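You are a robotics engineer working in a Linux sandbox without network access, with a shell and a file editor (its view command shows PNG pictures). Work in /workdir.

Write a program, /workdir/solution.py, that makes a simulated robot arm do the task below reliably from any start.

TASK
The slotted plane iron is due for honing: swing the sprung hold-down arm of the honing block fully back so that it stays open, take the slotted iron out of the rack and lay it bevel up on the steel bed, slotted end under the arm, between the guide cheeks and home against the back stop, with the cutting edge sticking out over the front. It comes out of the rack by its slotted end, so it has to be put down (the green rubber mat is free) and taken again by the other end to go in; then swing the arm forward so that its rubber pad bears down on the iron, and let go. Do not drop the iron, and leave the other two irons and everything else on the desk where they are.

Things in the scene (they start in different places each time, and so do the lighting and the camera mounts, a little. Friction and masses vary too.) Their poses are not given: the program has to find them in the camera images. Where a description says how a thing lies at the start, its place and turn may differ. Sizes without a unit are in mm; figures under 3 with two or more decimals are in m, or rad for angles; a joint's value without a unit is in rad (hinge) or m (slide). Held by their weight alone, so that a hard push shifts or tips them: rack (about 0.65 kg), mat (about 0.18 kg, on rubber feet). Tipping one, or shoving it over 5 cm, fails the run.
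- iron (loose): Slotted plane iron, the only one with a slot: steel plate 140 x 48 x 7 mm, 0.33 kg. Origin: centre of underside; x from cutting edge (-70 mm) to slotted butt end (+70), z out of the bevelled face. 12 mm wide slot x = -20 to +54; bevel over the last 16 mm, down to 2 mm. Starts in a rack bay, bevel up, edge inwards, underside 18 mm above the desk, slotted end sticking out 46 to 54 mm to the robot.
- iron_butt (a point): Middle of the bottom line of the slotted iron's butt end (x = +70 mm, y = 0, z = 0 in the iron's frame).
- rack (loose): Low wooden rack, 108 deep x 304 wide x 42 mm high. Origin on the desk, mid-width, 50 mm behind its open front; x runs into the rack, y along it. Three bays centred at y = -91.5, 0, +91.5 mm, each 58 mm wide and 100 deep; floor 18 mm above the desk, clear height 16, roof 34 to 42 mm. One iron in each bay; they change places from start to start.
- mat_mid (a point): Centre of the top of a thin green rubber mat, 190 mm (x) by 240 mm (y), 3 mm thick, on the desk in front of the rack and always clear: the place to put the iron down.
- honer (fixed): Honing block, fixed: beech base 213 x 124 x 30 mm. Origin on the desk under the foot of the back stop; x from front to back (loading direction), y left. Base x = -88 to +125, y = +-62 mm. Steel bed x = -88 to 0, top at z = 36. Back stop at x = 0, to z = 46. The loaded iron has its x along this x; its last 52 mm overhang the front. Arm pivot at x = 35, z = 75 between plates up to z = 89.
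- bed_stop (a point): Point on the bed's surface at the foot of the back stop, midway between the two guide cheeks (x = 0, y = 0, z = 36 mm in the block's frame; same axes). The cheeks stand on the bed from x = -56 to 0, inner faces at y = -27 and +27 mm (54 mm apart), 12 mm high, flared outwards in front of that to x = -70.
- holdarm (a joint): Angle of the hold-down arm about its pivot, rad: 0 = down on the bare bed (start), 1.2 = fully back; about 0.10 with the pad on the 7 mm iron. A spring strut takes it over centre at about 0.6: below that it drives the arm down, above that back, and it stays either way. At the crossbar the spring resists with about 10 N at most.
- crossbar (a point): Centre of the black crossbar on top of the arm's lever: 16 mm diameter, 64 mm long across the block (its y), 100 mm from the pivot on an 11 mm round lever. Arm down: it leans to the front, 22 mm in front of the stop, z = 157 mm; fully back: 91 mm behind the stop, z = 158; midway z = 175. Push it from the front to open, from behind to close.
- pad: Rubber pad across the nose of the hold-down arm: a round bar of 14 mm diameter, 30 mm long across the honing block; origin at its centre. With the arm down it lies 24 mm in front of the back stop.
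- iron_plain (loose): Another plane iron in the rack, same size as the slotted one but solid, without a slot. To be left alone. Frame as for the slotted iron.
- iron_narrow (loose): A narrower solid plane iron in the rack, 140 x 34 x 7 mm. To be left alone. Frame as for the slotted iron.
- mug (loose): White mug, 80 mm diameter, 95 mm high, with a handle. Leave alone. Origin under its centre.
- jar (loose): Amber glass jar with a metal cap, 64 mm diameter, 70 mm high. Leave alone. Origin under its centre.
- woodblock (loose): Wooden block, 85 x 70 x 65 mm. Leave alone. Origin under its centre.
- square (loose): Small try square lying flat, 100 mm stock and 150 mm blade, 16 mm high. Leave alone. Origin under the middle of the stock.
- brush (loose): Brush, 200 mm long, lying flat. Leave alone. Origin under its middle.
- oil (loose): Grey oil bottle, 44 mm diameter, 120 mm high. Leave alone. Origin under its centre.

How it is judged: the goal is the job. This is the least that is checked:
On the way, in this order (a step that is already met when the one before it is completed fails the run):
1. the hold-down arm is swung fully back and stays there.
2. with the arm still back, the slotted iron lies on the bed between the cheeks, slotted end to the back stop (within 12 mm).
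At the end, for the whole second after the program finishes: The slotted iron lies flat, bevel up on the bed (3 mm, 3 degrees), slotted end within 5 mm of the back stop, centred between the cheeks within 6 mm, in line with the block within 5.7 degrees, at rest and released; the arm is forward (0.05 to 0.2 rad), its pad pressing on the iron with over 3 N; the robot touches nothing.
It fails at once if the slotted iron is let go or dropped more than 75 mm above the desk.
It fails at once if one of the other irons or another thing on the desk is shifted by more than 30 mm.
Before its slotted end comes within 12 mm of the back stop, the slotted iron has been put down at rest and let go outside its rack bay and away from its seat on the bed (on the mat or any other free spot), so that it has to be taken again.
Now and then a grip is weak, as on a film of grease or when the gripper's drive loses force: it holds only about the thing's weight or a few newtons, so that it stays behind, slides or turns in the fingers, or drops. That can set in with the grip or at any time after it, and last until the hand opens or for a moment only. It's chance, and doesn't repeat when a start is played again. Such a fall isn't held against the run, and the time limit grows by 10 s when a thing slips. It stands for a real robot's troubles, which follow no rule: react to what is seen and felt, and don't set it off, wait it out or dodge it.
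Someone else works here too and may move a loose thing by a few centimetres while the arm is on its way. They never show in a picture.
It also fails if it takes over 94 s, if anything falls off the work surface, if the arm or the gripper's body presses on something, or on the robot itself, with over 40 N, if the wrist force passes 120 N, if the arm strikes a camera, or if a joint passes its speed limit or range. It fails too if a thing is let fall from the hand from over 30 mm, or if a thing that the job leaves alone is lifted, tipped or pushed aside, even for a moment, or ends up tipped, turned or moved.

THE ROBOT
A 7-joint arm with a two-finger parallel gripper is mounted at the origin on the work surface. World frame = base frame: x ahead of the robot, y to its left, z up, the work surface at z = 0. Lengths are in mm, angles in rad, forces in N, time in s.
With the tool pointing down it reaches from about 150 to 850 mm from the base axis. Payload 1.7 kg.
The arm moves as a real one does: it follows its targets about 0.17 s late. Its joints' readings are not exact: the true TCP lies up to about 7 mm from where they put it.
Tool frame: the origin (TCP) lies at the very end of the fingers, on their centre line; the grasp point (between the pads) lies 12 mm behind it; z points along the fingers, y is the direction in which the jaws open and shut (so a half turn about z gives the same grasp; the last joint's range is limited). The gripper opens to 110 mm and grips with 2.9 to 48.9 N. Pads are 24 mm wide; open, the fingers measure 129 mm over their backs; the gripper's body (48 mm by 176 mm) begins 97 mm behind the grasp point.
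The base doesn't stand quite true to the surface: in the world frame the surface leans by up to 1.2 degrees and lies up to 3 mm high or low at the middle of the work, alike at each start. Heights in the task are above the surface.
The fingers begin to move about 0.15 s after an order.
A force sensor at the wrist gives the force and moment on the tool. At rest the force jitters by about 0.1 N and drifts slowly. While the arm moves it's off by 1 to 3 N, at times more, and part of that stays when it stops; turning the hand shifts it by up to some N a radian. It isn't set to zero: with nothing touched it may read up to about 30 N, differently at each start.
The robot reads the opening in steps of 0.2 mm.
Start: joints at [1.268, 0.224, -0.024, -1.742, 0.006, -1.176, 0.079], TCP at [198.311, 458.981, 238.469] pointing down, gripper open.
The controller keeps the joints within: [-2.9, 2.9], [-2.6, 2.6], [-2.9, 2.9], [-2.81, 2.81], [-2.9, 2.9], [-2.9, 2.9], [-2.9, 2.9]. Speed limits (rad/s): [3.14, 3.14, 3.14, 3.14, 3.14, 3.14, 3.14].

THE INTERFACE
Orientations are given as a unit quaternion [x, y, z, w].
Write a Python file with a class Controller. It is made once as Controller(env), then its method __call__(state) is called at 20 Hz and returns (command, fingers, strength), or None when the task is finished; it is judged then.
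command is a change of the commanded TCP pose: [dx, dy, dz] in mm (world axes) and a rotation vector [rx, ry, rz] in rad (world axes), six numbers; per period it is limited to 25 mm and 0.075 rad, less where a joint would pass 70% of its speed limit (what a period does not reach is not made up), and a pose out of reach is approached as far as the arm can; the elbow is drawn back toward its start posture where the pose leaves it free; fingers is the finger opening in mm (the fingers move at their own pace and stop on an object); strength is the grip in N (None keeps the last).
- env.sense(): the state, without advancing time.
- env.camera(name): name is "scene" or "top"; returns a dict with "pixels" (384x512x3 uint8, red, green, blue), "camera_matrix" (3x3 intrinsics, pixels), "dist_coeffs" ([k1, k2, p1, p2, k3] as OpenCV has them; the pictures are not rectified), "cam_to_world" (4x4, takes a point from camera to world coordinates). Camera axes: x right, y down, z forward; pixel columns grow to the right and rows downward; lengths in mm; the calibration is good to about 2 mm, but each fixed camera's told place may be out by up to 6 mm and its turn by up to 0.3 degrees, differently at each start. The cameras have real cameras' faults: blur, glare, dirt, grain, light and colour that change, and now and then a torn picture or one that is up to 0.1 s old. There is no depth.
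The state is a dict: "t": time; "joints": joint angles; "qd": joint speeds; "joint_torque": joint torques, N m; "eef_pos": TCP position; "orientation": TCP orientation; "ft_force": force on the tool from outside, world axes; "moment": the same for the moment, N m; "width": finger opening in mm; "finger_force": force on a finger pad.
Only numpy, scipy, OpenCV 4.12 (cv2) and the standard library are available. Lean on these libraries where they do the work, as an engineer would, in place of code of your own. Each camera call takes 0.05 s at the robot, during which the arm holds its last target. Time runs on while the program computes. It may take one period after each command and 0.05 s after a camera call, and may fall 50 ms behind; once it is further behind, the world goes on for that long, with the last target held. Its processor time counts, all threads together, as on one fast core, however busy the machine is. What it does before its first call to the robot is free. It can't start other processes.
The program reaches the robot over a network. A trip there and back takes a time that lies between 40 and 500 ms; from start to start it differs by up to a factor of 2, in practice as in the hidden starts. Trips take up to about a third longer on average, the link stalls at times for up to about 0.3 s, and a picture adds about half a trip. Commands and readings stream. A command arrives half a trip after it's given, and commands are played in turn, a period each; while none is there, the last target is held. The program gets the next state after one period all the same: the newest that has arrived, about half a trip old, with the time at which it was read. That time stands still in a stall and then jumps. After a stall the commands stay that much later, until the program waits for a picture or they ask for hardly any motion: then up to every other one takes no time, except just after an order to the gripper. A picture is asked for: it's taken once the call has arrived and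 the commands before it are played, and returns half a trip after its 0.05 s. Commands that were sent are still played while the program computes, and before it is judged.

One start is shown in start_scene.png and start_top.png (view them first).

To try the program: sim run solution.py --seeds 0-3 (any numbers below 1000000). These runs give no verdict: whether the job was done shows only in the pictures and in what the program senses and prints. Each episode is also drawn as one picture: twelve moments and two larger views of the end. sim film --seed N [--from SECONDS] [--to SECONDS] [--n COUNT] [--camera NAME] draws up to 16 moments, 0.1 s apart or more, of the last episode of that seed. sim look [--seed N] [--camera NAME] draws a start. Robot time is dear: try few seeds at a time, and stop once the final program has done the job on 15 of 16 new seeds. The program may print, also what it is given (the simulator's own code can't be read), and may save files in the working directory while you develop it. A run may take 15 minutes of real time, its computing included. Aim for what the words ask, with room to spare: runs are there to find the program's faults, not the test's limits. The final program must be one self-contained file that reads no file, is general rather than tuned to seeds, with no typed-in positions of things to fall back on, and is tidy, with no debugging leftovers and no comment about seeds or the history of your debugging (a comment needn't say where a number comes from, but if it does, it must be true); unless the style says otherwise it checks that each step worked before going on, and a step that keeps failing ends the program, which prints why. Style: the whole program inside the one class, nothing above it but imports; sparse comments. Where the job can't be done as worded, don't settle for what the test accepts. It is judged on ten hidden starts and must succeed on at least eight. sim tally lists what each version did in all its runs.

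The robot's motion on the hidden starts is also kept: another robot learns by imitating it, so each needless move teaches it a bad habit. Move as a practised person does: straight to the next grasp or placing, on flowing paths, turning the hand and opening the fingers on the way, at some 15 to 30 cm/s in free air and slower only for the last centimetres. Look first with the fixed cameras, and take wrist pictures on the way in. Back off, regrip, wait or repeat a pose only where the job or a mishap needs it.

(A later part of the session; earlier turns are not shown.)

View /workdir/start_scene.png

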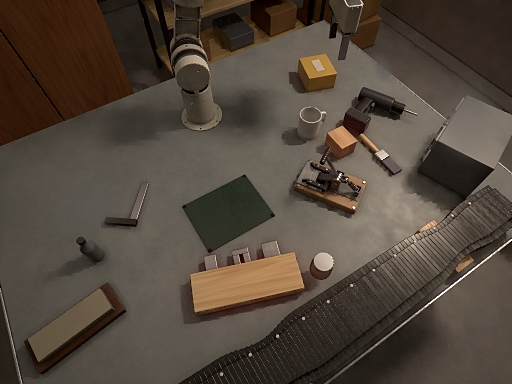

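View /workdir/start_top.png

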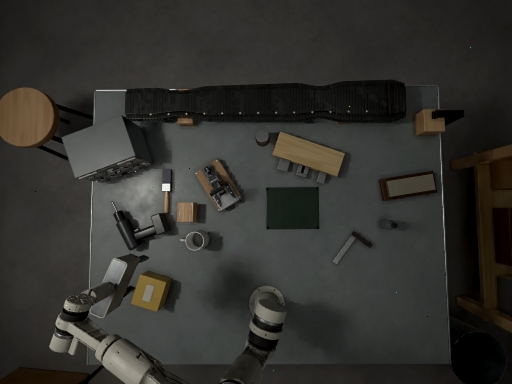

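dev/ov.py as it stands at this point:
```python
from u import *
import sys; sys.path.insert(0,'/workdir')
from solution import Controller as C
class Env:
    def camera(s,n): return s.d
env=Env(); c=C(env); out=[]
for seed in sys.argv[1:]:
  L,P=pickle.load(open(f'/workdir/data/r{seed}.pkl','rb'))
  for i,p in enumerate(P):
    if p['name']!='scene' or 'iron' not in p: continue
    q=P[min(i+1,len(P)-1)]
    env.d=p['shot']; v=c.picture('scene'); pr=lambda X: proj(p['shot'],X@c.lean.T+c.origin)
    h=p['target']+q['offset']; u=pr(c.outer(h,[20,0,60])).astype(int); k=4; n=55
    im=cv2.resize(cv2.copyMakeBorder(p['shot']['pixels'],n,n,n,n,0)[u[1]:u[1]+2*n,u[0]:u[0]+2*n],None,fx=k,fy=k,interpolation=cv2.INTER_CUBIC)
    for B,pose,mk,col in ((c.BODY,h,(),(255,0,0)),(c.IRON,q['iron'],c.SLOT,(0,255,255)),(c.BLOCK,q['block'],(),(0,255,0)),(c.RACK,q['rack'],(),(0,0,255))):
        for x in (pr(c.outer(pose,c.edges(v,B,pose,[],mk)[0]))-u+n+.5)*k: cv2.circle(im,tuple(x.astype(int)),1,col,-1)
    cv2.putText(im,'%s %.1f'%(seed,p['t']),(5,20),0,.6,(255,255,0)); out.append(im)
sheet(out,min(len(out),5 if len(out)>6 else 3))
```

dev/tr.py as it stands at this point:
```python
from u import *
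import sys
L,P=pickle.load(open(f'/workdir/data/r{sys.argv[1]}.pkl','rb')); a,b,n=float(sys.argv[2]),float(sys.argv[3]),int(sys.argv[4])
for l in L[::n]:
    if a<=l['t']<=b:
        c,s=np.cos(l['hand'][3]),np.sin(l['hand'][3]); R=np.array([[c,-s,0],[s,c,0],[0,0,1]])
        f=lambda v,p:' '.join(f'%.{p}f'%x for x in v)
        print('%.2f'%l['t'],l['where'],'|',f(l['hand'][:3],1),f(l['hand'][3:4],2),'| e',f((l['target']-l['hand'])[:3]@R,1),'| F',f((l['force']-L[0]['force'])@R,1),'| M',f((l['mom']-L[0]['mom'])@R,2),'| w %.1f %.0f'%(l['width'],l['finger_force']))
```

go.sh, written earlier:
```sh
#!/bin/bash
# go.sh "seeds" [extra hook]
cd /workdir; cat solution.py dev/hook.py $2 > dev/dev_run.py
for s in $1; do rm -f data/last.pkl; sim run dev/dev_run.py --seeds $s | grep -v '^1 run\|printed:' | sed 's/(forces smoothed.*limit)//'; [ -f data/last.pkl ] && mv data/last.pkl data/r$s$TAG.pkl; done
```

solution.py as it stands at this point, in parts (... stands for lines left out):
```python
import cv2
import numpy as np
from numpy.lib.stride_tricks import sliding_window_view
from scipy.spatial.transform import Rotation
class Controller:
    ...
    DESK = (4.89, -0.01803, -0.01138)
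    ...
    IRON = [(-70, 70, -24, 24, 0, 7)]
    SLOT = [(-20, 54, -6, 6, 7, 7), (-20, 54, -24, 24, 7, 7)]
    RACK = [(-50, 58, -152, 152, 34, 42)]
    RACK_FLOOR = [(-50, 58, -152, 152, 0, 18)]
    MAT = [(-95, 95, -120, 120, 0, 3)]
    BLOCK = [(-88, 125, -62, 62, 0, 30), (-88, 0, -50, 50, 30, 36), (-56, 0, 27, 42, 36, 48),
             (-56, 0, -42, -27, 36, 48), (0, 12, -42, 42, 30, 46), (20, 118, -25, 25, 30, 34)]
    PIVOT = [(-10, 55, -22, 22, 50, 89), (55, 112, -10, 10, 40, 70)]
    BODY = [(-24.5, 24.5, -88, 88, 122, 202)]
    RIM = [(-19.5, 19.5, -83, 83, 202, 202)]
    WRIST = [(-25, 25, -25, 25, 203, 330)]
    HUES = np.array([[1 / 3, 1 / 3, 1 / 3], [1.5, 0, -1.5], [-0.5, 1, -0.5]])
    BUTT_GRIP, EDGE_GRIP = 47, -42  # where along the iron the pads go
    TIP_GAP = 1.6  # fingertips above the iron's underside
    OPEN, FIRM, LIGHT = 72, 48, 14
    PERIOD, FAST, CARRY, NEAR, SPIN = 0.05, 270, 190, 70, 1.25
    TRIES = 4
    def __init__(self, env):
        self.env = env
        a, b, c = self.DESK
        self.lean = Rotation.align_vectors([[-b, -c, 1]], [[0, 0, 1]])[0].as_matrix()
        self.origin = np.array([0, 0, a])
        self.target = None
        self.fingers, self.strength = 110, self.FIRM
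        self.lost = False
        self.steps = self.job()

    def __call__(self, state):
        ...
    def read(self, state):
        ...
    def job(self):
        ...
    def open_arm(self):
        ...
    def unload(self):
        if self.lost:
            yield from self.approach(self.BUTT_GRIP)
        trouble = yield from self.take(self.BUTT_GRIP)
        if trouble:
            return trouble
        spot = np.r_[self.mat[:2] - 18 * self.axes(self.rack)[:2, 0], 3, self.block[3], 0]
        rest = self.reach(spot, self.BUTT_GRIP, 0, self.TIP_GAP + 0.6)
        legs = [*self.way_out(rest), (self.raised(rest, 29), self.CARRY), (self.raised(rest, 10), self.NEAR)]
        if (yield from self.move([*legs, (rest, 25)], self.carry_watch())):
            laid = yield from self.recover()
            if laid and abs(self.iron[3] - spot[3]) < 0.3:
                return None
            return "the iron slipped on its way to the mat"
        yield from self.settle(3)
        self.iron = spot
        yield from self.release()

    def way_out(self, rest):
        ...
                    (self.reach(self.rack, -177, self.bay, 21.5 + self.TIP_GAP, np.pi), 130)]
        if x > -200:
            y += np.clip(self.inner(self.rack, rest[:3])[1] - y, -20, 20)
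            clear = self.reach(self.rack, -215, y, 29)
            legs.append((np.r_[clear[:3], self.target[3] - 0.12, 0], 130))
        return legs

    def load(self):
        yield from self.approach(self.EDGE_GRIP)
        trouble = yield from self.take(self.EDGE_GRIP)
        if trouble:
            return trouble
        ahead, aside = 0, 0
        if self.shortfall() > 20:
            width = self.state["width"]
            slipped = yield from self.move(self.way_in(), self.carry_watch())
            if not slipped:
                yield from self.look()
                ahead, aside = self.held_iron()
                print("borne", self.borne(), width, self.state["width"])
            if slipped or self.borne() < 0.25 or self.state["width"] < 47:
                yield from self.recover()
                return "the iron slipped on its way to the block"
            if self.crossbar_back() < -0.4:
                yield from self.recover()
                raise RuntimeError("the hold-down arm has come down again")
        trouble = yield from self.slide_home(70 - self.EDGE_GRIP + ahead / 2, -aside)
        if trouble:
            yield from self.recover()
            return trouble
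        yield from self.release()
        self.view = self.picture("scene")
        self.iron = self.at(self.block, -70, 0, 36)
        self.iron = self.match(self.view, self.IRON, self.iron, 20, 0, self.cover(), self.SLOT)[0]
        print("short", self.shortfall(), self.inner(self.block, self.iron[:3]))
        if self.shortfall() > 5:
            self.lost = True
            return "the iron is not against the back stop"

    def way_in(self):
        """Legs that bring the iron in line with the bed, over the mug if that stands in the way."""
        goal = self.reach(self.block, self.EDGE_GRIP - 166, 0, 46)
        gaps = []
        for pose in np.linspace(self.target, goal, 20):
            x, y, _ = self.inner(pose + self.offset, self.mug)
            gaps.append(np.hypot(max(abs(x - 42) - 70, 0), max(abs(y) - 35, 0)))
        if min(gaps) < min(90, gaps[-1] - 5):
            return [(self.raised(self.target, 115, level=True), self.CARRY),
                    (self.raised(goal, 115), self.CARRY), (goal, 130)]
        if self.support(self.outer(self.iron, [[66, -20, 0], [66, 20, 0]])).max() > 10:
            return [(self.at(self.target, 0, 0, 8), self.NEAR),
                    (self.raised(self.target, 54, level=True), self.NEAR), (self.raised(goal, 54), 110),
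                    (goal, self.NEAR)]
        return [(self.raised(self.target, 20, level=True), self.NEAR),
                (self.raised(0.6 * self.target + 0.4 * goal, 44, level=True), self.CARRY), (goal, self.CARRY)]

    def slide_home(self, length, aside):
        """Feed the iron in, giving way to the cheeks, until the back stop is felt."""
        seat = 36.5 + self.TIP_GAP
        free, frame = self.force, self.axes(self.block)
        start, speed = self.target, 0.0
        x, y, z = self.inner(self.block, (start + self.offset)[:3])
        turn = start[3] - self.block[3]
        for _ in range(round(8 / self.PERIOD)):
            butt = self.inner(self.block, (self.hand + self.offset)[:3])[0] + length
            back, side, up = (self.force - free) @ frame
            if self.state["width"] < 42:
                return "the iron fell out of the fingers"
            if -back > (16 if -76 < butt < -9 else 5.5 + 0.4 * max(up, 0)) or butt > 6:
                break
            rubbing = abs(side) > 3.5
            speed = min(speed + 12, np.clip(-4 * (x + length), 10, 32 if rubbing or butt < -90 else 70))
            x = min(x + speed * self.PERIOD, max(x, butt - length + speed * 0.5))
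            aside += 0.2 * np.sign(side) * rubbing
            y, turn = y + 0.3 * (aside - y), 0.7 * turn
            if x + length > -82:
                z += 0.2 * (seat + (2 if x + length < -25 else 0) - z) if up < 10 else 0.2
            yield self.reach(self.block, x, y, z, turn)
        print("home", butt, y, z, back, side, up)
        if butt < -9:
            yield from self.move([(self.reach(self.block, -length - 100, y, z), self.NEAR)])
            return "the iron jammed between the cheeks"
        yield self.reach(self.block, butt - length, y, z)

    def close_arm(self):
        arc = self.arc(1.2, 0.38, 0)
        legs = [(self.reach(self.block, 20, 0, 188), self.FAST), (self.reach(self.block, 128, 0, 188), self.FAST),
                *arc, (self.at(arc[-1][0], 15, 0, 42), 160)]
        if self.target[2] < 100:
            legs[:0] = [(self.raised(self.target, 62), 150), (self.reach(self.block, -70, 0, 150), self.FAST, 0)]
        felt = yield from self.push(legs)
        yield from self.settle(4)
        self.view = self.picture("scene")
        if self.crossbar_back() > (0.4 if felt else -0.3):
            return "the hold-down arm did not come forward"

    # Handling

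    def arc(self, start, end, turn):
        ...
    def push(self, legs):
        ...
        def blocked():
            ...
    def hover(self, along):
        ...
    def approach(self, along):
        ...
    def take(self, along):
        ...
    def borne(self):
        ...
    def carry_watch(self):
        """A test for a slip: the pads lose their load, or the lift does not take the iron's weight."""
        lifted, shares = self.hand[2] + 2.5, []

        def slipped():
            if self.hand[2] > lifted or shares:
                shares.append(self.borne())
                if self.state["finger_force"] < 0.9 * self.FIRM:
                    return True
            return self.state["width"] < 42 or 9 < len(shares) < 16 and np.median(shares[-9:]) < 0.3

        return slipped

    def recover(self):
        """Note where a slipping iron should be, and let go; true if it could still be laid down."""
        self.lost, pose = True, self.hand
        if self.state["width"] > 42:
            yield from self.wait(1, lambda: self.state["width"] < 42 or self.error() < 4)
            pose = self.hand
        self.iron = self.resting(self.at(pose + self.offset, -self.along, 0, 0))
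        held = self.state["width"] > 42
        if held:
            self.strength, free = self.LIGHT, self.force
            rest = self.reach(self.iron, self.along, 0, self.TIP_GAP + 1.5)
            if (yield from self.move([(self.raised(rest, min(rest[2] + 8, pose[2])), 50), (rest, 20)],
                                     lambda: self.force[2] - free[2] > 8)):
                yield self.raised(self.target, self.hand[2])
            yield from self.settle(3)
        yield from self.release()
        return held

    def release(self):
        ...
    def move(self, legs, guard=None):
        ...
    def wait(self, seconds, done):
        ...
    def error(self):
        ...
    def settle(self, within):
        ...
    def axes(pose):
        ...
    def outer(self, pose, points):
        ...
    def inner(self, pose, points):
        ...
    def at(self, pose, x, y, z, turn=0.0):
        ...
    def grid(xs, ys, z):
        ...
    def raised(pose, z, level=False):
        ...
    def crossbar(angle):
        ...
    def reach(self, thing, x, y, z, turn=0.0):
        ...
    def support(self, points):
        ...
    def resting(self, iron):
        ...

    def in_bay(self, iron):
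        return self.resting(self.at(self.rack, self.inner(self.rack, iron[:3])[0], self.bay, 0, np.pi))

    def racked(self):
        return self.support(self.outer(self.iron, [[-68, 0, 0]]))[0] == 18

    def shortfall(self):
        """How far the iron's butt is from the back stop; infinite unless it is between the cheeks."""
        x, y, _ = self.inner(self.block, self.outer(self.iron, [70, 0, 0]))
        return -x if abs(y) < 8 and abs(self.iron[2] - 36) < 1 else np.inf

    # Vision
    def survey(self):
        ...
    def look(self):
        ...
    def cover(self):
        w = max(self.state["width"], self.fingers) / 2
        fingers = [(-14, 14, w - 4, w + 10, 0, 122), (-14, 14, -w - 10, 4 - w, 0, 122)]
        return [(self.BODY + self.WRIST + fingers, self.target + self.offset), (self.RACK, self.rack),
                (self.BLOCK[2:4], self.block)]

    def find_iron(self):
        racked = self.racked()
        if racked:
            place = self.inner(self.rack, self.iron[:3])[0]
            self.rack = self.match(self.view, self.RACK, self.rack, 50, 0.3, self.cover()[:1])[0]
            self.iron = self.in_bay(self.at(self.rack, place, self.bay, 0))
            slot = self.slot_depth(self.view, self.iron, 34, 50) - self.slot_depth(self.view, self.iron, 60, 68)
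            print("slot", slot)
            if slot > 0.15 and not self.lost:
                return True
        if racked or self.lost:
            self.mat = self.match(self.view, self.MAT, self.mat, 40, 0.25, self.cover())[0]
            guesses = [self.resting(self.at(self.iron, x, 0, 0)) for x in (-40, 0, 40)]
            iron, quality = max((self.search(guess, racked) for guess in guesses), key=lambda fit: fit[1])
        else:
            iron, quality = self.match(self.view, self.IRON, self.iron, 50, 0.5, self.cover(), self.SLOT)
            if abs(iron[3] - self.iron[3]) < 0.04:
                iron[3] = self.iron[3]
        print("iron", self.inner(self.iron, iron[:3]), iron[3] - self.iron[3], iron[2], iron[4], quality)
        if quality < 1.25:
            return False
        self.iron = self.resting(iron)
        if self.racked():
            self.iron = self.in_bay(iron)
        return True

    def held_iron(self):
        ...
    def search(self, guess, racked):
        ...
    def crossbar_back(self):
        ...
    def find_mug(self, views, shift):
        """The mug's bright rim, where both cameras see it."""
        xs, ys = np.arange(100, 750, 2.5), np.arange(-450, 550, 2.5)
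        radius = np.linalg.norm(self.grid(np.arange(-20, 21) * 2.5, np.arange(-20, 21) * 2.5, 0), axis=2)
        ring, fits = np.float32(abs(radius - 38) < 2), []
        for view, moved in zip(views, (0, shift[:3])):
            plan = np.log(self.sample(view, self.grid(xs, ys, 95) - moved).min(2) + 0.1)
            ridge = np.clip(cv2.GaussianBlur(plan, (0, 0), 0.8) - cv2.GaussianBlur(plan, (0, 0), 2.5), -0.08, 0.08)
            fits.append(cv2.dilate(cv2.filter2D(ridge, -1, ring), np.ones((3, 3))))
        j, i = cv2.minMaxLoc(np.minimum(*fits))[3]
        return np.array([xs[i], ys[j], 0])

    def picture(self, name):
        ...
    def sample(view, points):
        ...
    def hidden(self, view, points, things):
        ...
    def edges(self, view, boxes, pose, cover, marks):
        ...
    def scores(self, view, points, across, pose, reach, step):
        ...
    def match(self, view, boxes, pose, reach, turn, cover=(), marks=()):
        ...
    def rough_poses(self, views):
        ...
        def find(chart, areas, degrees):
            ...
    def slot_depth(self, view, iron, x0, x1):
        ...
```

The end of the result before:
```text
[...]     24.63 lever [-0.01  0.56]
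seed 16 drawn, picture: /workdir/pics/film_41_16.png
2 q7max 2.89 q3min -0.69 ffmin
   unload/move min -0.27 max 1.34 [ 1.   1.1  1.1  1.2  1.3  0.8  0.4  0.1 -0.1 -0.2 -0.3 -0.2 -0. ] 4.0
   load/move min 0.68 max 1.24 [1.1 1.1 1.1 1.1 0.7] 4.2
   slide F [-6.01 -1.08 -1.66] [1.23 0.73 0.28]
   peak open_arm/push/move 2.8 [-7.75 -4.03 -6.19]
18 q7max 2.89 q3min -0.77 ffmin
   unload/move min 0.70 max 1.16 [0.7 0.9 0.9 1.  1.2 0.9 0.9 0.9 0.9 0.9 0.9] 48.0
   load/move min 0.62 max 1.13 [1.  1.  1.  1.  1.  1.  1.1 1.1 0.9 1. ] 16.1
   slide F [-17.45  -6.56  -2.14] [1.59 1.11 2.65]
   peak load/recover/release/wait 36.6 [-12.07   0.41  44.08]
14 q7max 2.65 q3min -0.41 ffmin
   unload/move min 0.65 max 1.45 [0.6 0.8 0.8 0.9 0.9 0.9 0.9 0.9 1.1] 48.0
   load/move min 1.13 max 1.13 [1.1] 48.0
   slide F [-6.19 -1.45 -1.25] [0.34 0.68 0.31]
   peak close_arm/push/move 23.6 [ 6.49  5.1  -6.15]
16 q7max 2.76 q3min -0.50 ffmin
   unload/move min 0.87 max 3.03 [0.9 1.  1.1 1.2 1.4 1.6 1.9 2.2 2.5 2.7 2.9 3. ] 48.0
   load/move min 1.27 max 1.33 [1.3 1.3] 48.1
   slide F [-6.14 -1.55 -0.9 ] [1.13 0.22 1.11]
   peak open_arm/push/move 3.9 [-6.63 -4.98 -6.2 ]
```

```bash
cd /workdir/dev; python3 ov.py 18 14; python3 tr.py 18 25.6 27.2 1| cut -d' ' -f1,3-
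```

View /workdir/dev/a.png

```text
25.64 | 279.2 170.0 44.0 0.61 | e 9.5 5.3 0.4 | F 0.8 -0.7 -3.0 | M -0.01 0.08 -0.52 | w 47.3 48
25.68 | 279.6 172.0 44.1 0.61 | e 9.5 4.1 0.2 | F 1.0 -0.9 -2.9 | M 0.01 0.07 -0.51 | w 47.3 48
25.73 | 280.4 174.0 44.3 0.61 | e 9.3 3.1 0.1 | F 1.1 -0.8 -3.2 | M 0.00 0.07 -0.51 | w 47.3 48
25.78 | 281.4 175.5 44.4 0.61 | e 9.2 2.6 -0.0 | F 0.5 -0.4 -2.4 | M -0.00 0.08 -0.51 | w 47.3 48
25.84 | 282.7 176.9 44.6 0.61 | e 9.0 2.3 -1.0 | F 0.3 -1.3 -2.8 | M -0.06 0.08 -0.52 | w 47.3 48
25.88 | 283.5 178.1 44.6 0.61 | e 9.8 1.9 -1.8 | F 0.1 -1.5 -3.2 | M -0.02 0.08 -0.53 | w 47.3 48
25.93 | 284.5 179.5 44.6 0.61 | e 11.0 1.3 -2.3 | F 0.3 -1.7 -3.6 | M -0.02 0.08 -0.51 | w 47.3 48
25.99 | 285.7 181.1 44.5 0.61 | e 12.5 0.7 -2.6 | F 0.4 -1.0 -3.0 | M -0.02 0.08 -0.51 | w 47.3 48
26.04 | 286.9 182.3 44.2 0.61 | e 14.3 0.4 -2.7 | F -0.3 -1.0 -2.5 | M -0.02 0.09 -0.52 | w 47.3 48
26.09 | 288.3 183.5 43.8 0.61 | e 16.1 0.3 -2.6 | F -1.4 -0.7 -3.3 | M -0.02 0.09 -0.52 | w 47.3 48
26.14 | 289.9 184.7 43.3 0.61 | e 17.5 0.2 -2.3 | F -0.7 -1.0 -2.7 | M -0.02 0.11 -0.52 | w 47.3 48
26.19 | 291.9 186.2 42.7 0.61 | e 18.5 0.1 -1.9 | F 0.0 -0.2 -2.6 | M -0.02 0.11 -0.52 | w 47.3 48
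26.24 | 294.3 188.0 42.3 0.61 | e 19.0 0.1 -1.6 | F 0.3 -0.8 -2.8 | M -0.03 0.10 -0.52 | w 47.3 48
26.29 | 297.1 189.9 41.9 0.61 | e 19.2 0.1 -1.3 | F -0.5 -0.6 -2.2 | M -0.02 0.09 -0.53 | w 47.3 48
26.33 | 299.4 191.5 41.6 0.61 | e 19.8 0.1 -1.1 | F -0.0 -1.2 -2.5 | M -0.03 0.08 -0.52 | w 47.3 48
26.38 | 301.8 193.2 41.4 0.61 | e 20.5 0.1 -1.0 | F -0.1 -2.1 -2.4 | M -0.02 0.08 -0.52 | w 47.3 48
26.43 | 305.1 195.5 41.1 0.61 | e 19.9 0.1 -0.8 | F 0.1 -1.8 -3.4 | M -0.03 0.09 -0.52 | w 47.3 48
26.48 | 307.9 197.4 40.9 0.61 | e 20.0 0.2 -0.6 | F -0.2 -1.6 -3.6 | M -0.31 0.30 -0.69 | w 47.3 48
26.53 | 310.3 198.3 40.7 0.61 | e 17.5 0.8 -0.4 | F -3.5 -5.0 -2.8 | M -0.99 0.84 -0.93 | w 47.3 48
26.59 | 311.2 198.4 40.0 0.61 | e 19.0 1.2 0.2 | F -11.3 -4.2 -1.8 | M -0.75 2.24 -0.64 | w 47.3 48
26.64 | 311.4 198.5 39.3 0.61 | e 18.6 1.2 0.9 | F -17.1 -5.2 -0.3 | M -0.85 3.29 -0.58 | w 47.3 48
26.69 | 315.4 201.1 39.1 0.61 | e 13.3 1.4 1.1 | F -3.3 -5.3 -5.1 | M -0.61 0.43 -0.78 | w 47.3 48
26.74 | 321.4 205.0 39.9 0.61 | e 4.8 1.7 0.3 | F 0.9 -6.2 -2.6 | M -1.05 0.06 -0.98 | w 47.3 48
26.78 | 324.4 207.0 40.4 0.61 | e -0.8 1.8 -0.2 | F 0.5 -6.3 -3.1 | M -1.02 0.13 -0.94 | w 47.3 48
26.84 | 326.0 208.1 40.6 0.61 | e -5.7 1.7 -0.4 | F 0.4 -6.5 -3.0 | M -1.21 0.20 -1.02 | w 47.3 48
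26.89 | 326.2 208.3 40.5 0.61 | e -9.1 1.7 -0.3 | F 0.1 -6.6 -3.0 | M -1.17 0.17 -1.02 | w 47.3 48
26.94 | 326.2 208.3 40.5 0.61 | e -12.5 1.7 -0.2 | F -0.1 -6.4 -2.9 | M -1.18 0.15 -1.02 | w 47.3 48
26.98 | 326.1 208.2 40.4 0.61 | e -15.7 1.7 -0.2 | F 1.7 -6.1 -3.2 | M -1.16 -0.16 -1.04 | w 47.3 48
27.02 | 325.7 208.0 40.4 0.61 | e -18.6 1.6 -0.2 | F 1.7 -7.0 -2.7 | M -1.41 -0.21 -1.15 | w 47.3 48
27.09 | 323.8 206.8 40.2 0.61 | e -19.7 1.5 -0.0 | F 1.3 -7.7 -2.9 | M -1.44 -0.21 -1.19 | w 47.3 48
27.14 | 321.4 205.1 40.2 0.61 | e -20.2 1.4 0.0 | F 1.9 -7.6 -3.5 | M -1.39 -0.15 -1.18 | w 47.3 48
27.18 | 319.1 203.7 40.1 0.61 | e -20.8 1.3 0.1 | F 0.4 -7.9 -3.7 | M -1.35 -0.13 -1.18 | w 47.3 48
```

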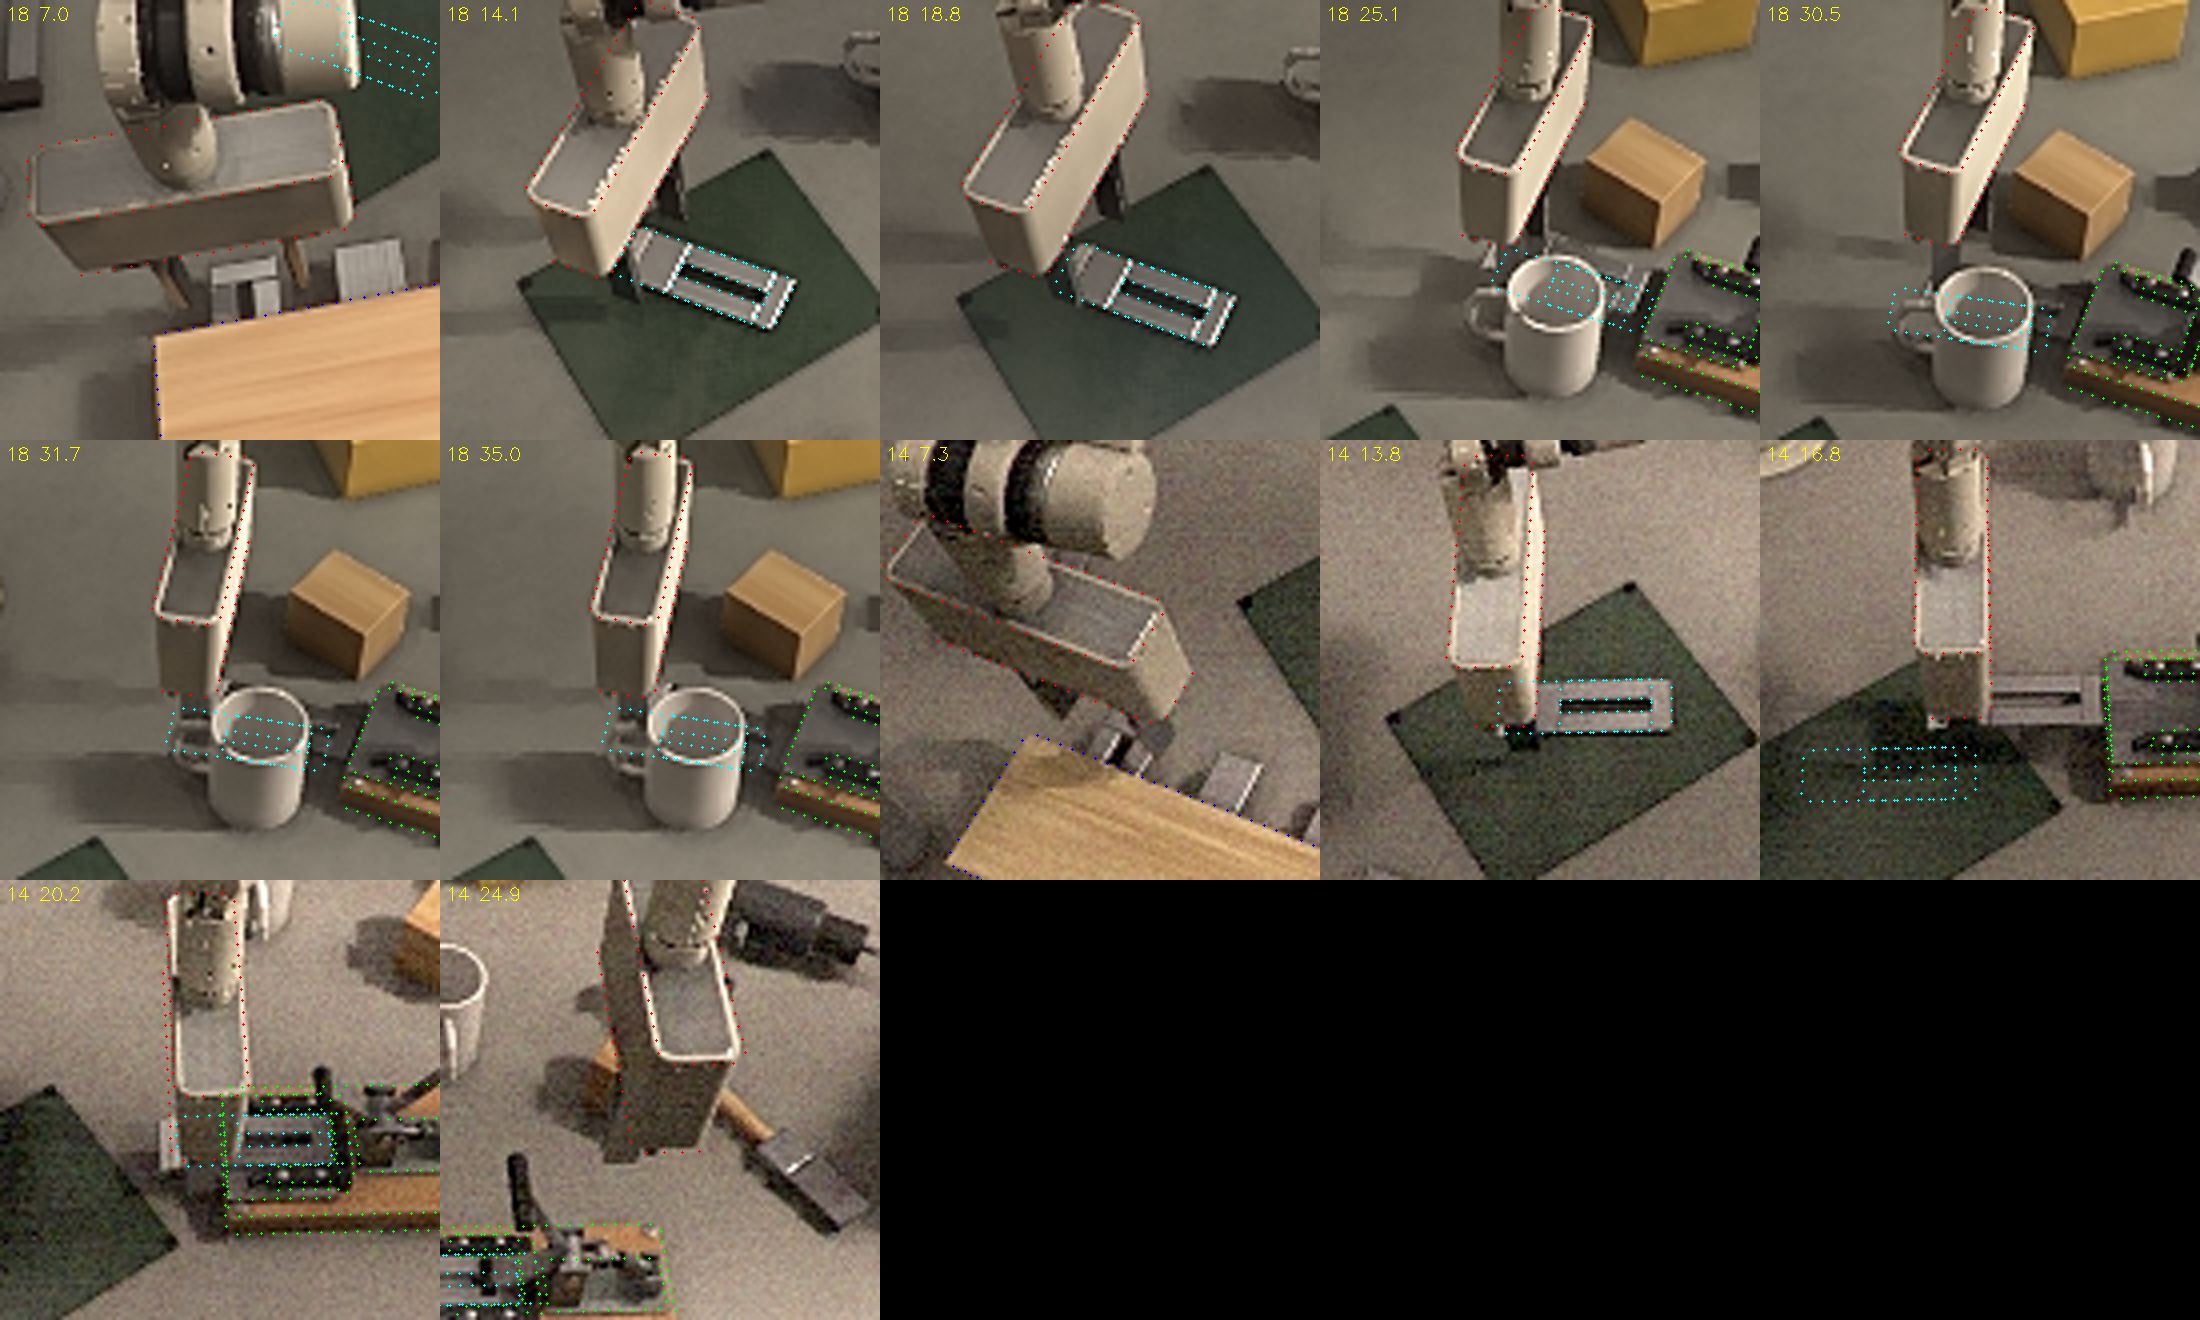

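```bash
cd /workdir; python3 - <<'E'
s=open('solution.py').read()
def rep(a,b):
    global s
    assert s.count(a)==1,(a,s.count(a)); s=s.replace(a,b)
def between(a,b,new):
    global s
    i=s.index(a); j=s.index(b,i); s=s[:i]+new+s[j:]
between("    def load(self)","    def way_in",'''    def load(self):
        yield from self.approach(self.EDGE_GRIP)
        trouble = yield from self.take(self.EDGE_GRIP)
        if trouble:
            return trouble
        ahead, aside = 0, 0
        if not self.on_bed():
            slipped = yield from self.move(self.way_in(), self.carry_watch())
            if not slipped:
                yield from self.look()
                ahead, aside = self.held_iron()
                print("borne", self.borne(), self.state["width"])
            if slipped or self.borne() < 0.25 or self.state["width"] < 47:
                yield from self.recover()
                return "the iron slipped on its way to the block"
            if self.crossbar_back() < -0.4:
                yield from self.recover()
                raise RuntimeError("the hold-down arm has come down again")
        trouble = yield from self.slide_home(70 - self.EDGE_GRIP + ahead / 2, -aside)
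        yield from self.recover() if trouble else self.release()
        return trouble

''')
between("    def slide_home","    def close_arm",'''    def slide_home(self, length, aside):
        """Feed the iron in, giving way to the cheeks, until the back stop is felt."""
        seat, frame = 36.5 + self.TIP_GAP, self.axes(self.block)
        force, moment = self.force, self.moment
        x, y, z = self.inner(self.block, (self.target + self.offset)[:3])
        turn, speed, caught = self.target[3] - self.block[3], 0.0, 0.0
        for _ in range(round(10 / self.PERIOD)):
            actual = self.inner(self.block, (self.hand + self.offset)[:3])[0]
            butt = actual + length
            push, _, up = (self.force - force) @ frame * [-1, 1, 1]
            side = (self.moment - moment) @ frame[:, 0] / 0.2  # steadier than the force reading
            if self.state["width"] < 42:
                return "the iron fell out of the fingers"
            blocked = push > 5.5 + 0.4 * max(up, 0)
            caught += self.PERIOD * blocked
            if blocked and butt > -9:
                print("home", butt, y, z, push, side, up)
                yield self.reach(self.block, actual, y, z)
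                return None
            if caught > 1.5 or blocked and butt < -76 or push > 35:
                print("jam", butt, y, z, push, side, up)
                yield self.reach(self.block, actual, y, z)
                yield from self.move([(self.reach(self.block, -length - 102, y, z), self.NEAR)])
                return "the iron does not go in between the cheeks"
            if butt > 18:
                break
            rubbing = abs(side) > 2
            speed = min(speed + 12, np.clip(-4 * (x + length), 10, 32 if rubbing or butt < -90 else 70))
            x = min(x + speed * self.PERIOD, actual + 5 if blocked else max(x, actual + speed * 0.5))
            aside += 0.3 * np.sign(side) * rubbing
            y, turn = y + 0.4 * (aside - y), 0.7 * turn
            if x + length > -82:
                z += 0.2 * (seat + (2 if x + length < -25 else 0) - z) if up < 10 else 0.2
            yield self.reach(self.block, x, y, z, turn)
        self.along += max(butt, 0)
        return "the back stop was not felt"

''')
between("    def shortfall","    # Vision",'''    def on_bed(self):
        return abs(self.iron[2] - 36) < 1 and abs(self.inner(self.block, self.iron[:3])[1]) < 8

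''')
rep("        self.lost = False\n","        self.lost = self.laid = False\n")
rep("        self.iron = spot\n","        self.iron, self.laid = spot, True\n")
rep("laid = yield from self.recover()\n            if laid and","yield from self.recover()\n            if self.laid and")
rep('''and let go; true if it could still be laid down."""''','''lay it down there if it is still held, and let go."""''')
rep('''        held = self.state["width"] > 42
        if held:''','''        if self.state["width"] > 42:''')
rep('''        yield from self.release()
        return held
''','''        self.laid = self.state["width"] > 42
        yield from self.release()
''')
rep('''        if quality < 1.25:
            return False
        self.iron = self.resting(iron)
''','''        if quality < 1.4:
            return self.laid
        beyond = self.inner(self.block, self.outer(iron, [70, 0, 0]))[0] if iron[2] > 30 else 0
        self.iron = self.resting(self.at(iron, -max(beyond, 0), 0, 0))
''')
rep("                (self.BLOCK[2:4], self.block)]","                (self.BLOCK[2:4], self.block), (self.MUG, self.mug)]")
rep("    BODY = ","    MUG = [(-40, 40, -40, 40, 0, 95)]\n    BODY = ")
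rep("np.array([xs[i], ys[j], 0])","np.array([xs[i], ys[j], 0, 0, 0])")
rep("self.inner(pose + self.offset, self.mug)","self.inner(pose + self.offset, self.mug[:3])")
rep('''        lifted, shares = self.hand[2] + 2.5, []
''','''        start, shares = self.hand, []
''')
rep("if self.hand[2] > lifted or shares:","if self.hand[2] > start[2] + 2.5 or shares:")
rep('''            return self.state["width"] < 42 or 9 < len(shares) < 16 and np.median(shares[-9:]) < 0.3
''','''            early = 9 < len(shares) < 16 and abs(self.hand[3] - start[3]) < 0.15  # turning shifts the sensor
            return self.state["width"] < 42 or early and np.median(shares[-9:]) < 0.3
''')
rep("TRIES = 4","TRIES = 5")
open('solution.py','w').write(s)
E
cat > dev/mk.py <<'E'
import sys
# events: phase:kind:trigger ; U = distance travelled (mm) or turn (t0.5) in unload, L = distance in load, S = butt x in slide
print('''
_EV = %r
def _tweak(s, r):
    w = s.where()
    if not hasattr(s, 'ev'): s.ev = [e.split(':') for e in _EV]; s.act = None; s.p0 = None
    if w.endswith('take/wait'): s.p0 = s.target.copy()
    if s.act:
        if s.fingers > 60 or (s.act[0] == 'blip' and s.act[1] >= 3): s.act = None
        else:
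            s.act[1] += 1
            return (r[0], 53 if s.act[1] < 5 else r[1], r[2]) if s.act[0] == 'drop' else (r[0], r[1], 2.9)
    if s.ev and s.p0 is not None:
        ph, kind, tr = s.ev[0]; d = np.linalg.norm((s.target - s.p0)[:3])
        if (ph == 'U' and w == 'unload/move' and (abs(s.target[3] - s.p0[3]) > float(tr[1:]) if tr[0] == 't' else d >= float(tr))) or (ph == 'L' and w == 'load/move' and d >= float(tr)) or (ph == 'S' and w == 'load/slide_home' and s.inner(s.block, (s.target + s.offset)[:3])[0] + 112 > float(tr)):
            print('FORCED', s.ev.pop(0)); s.act = [kind, 0]
    return r
Controller.tweak = _tweak
''' % sys.argv[1:])
E
cat > dev/f.sh <<'E'
#!/bin/bash
cd /workdir; s=$1; shift; python3 dev/mk.py "$@" > dev/ev.py; dev/go.sh $s dev/ev.py | grep -v "offset\|lever\|slot \|borne"
E
chmod +x dev/f.sh; dev/f.sh 4 U:drop:55 L:drop:150; dev/f.sh 7 U:drop:t0.3 S:drop:-60; cd dev; python3 ov.py 4 7
```

View /workdir/dev/a.png

```text
seed 4: ran (46.89 s, 0.75 s of it while the program computed)
  peaks : {'wrist_N': 52.64, 'joint_speed': 0.36}
     8.88 FORCED ['U', 'drop', '55']
    10.78 unload: the iron slipped on its way to the mat
    12.03 iron [-22.28  -1.07  -2.47] 0.0 10.61 -0.16 1.92
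    19.73 iron [ 5.96 -1.48  0.  ] 0.0 3.0 0.0 2.89
    22.32 FORCED ['L', 'drop', '150']
    24.52 load: the iron slipped on its way to the block
    25.37 iron [ -6.8  -26.51   0.  ] 0.06 0.0 0.0 1.74
    26.38 iron [-0.36 -0.24  0.  ] 0.02 0.0 0.0 1.72
    28.44 load: the fingers did not close on the iron
    29.40 iron [ 1.74 17.93  0.  ] -0.04 0.0 0.0 1.69
    32.02 held -2.6 0.9 1.64
    34.07 load: the iron slipped on its way to the block
    35.07 iron [-2.48  2.08  0.  ] 0.01 0.0 0.0 1.75
    37.79 held -0.19 0.26 1.71
    40.72 home -0.43 -0.26 38.1 7.05 -1.45 2.23
seed 4 drawn, picture: /workdir/pics/film_42_4.png
seed 7: ran (40.74 s, 0.64 s of it while the program computed)
  peaks : {'wrist_N': 11.19, 'joint_speed': 0.49}
    10.19 FORCED ['U', 'drop', 't0.3']
    11.25 unload: the iron slipped on its way to the mat
    12.14 iron [-8.61 -1.24  0.  ] 0.15 3.0 0.0 2.25
    17.99 iron [2.35 0.56 0.  ] 0.0 3.0 0.0 2.95
    20.31 load: the iron slipped on its way to the block
    21.10 iron [ 0.15 -0.54  0.  ] -0.0 3.0 0.0 2.19
    24.93 held -0.74 0.58 1.9
    25.91 FORCED ['S', 'drop', '-60']
    26.97 load: the iron fell out of the fingers
    27.77 iron [-37.85   1.68   7.31] 0.0 19.16 0.29 1.94
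    28.89 iron [-0.05  0.31  0.02] -0.0 19.16 0.29 1.86
    32.13 held 4.41 -0.25 2.19
    34.49 home -4.55 0.25 38.13 6.52 -0.78 1.66
seed 7 drawn, picture: /workdir/pics/film_43_7.png
```

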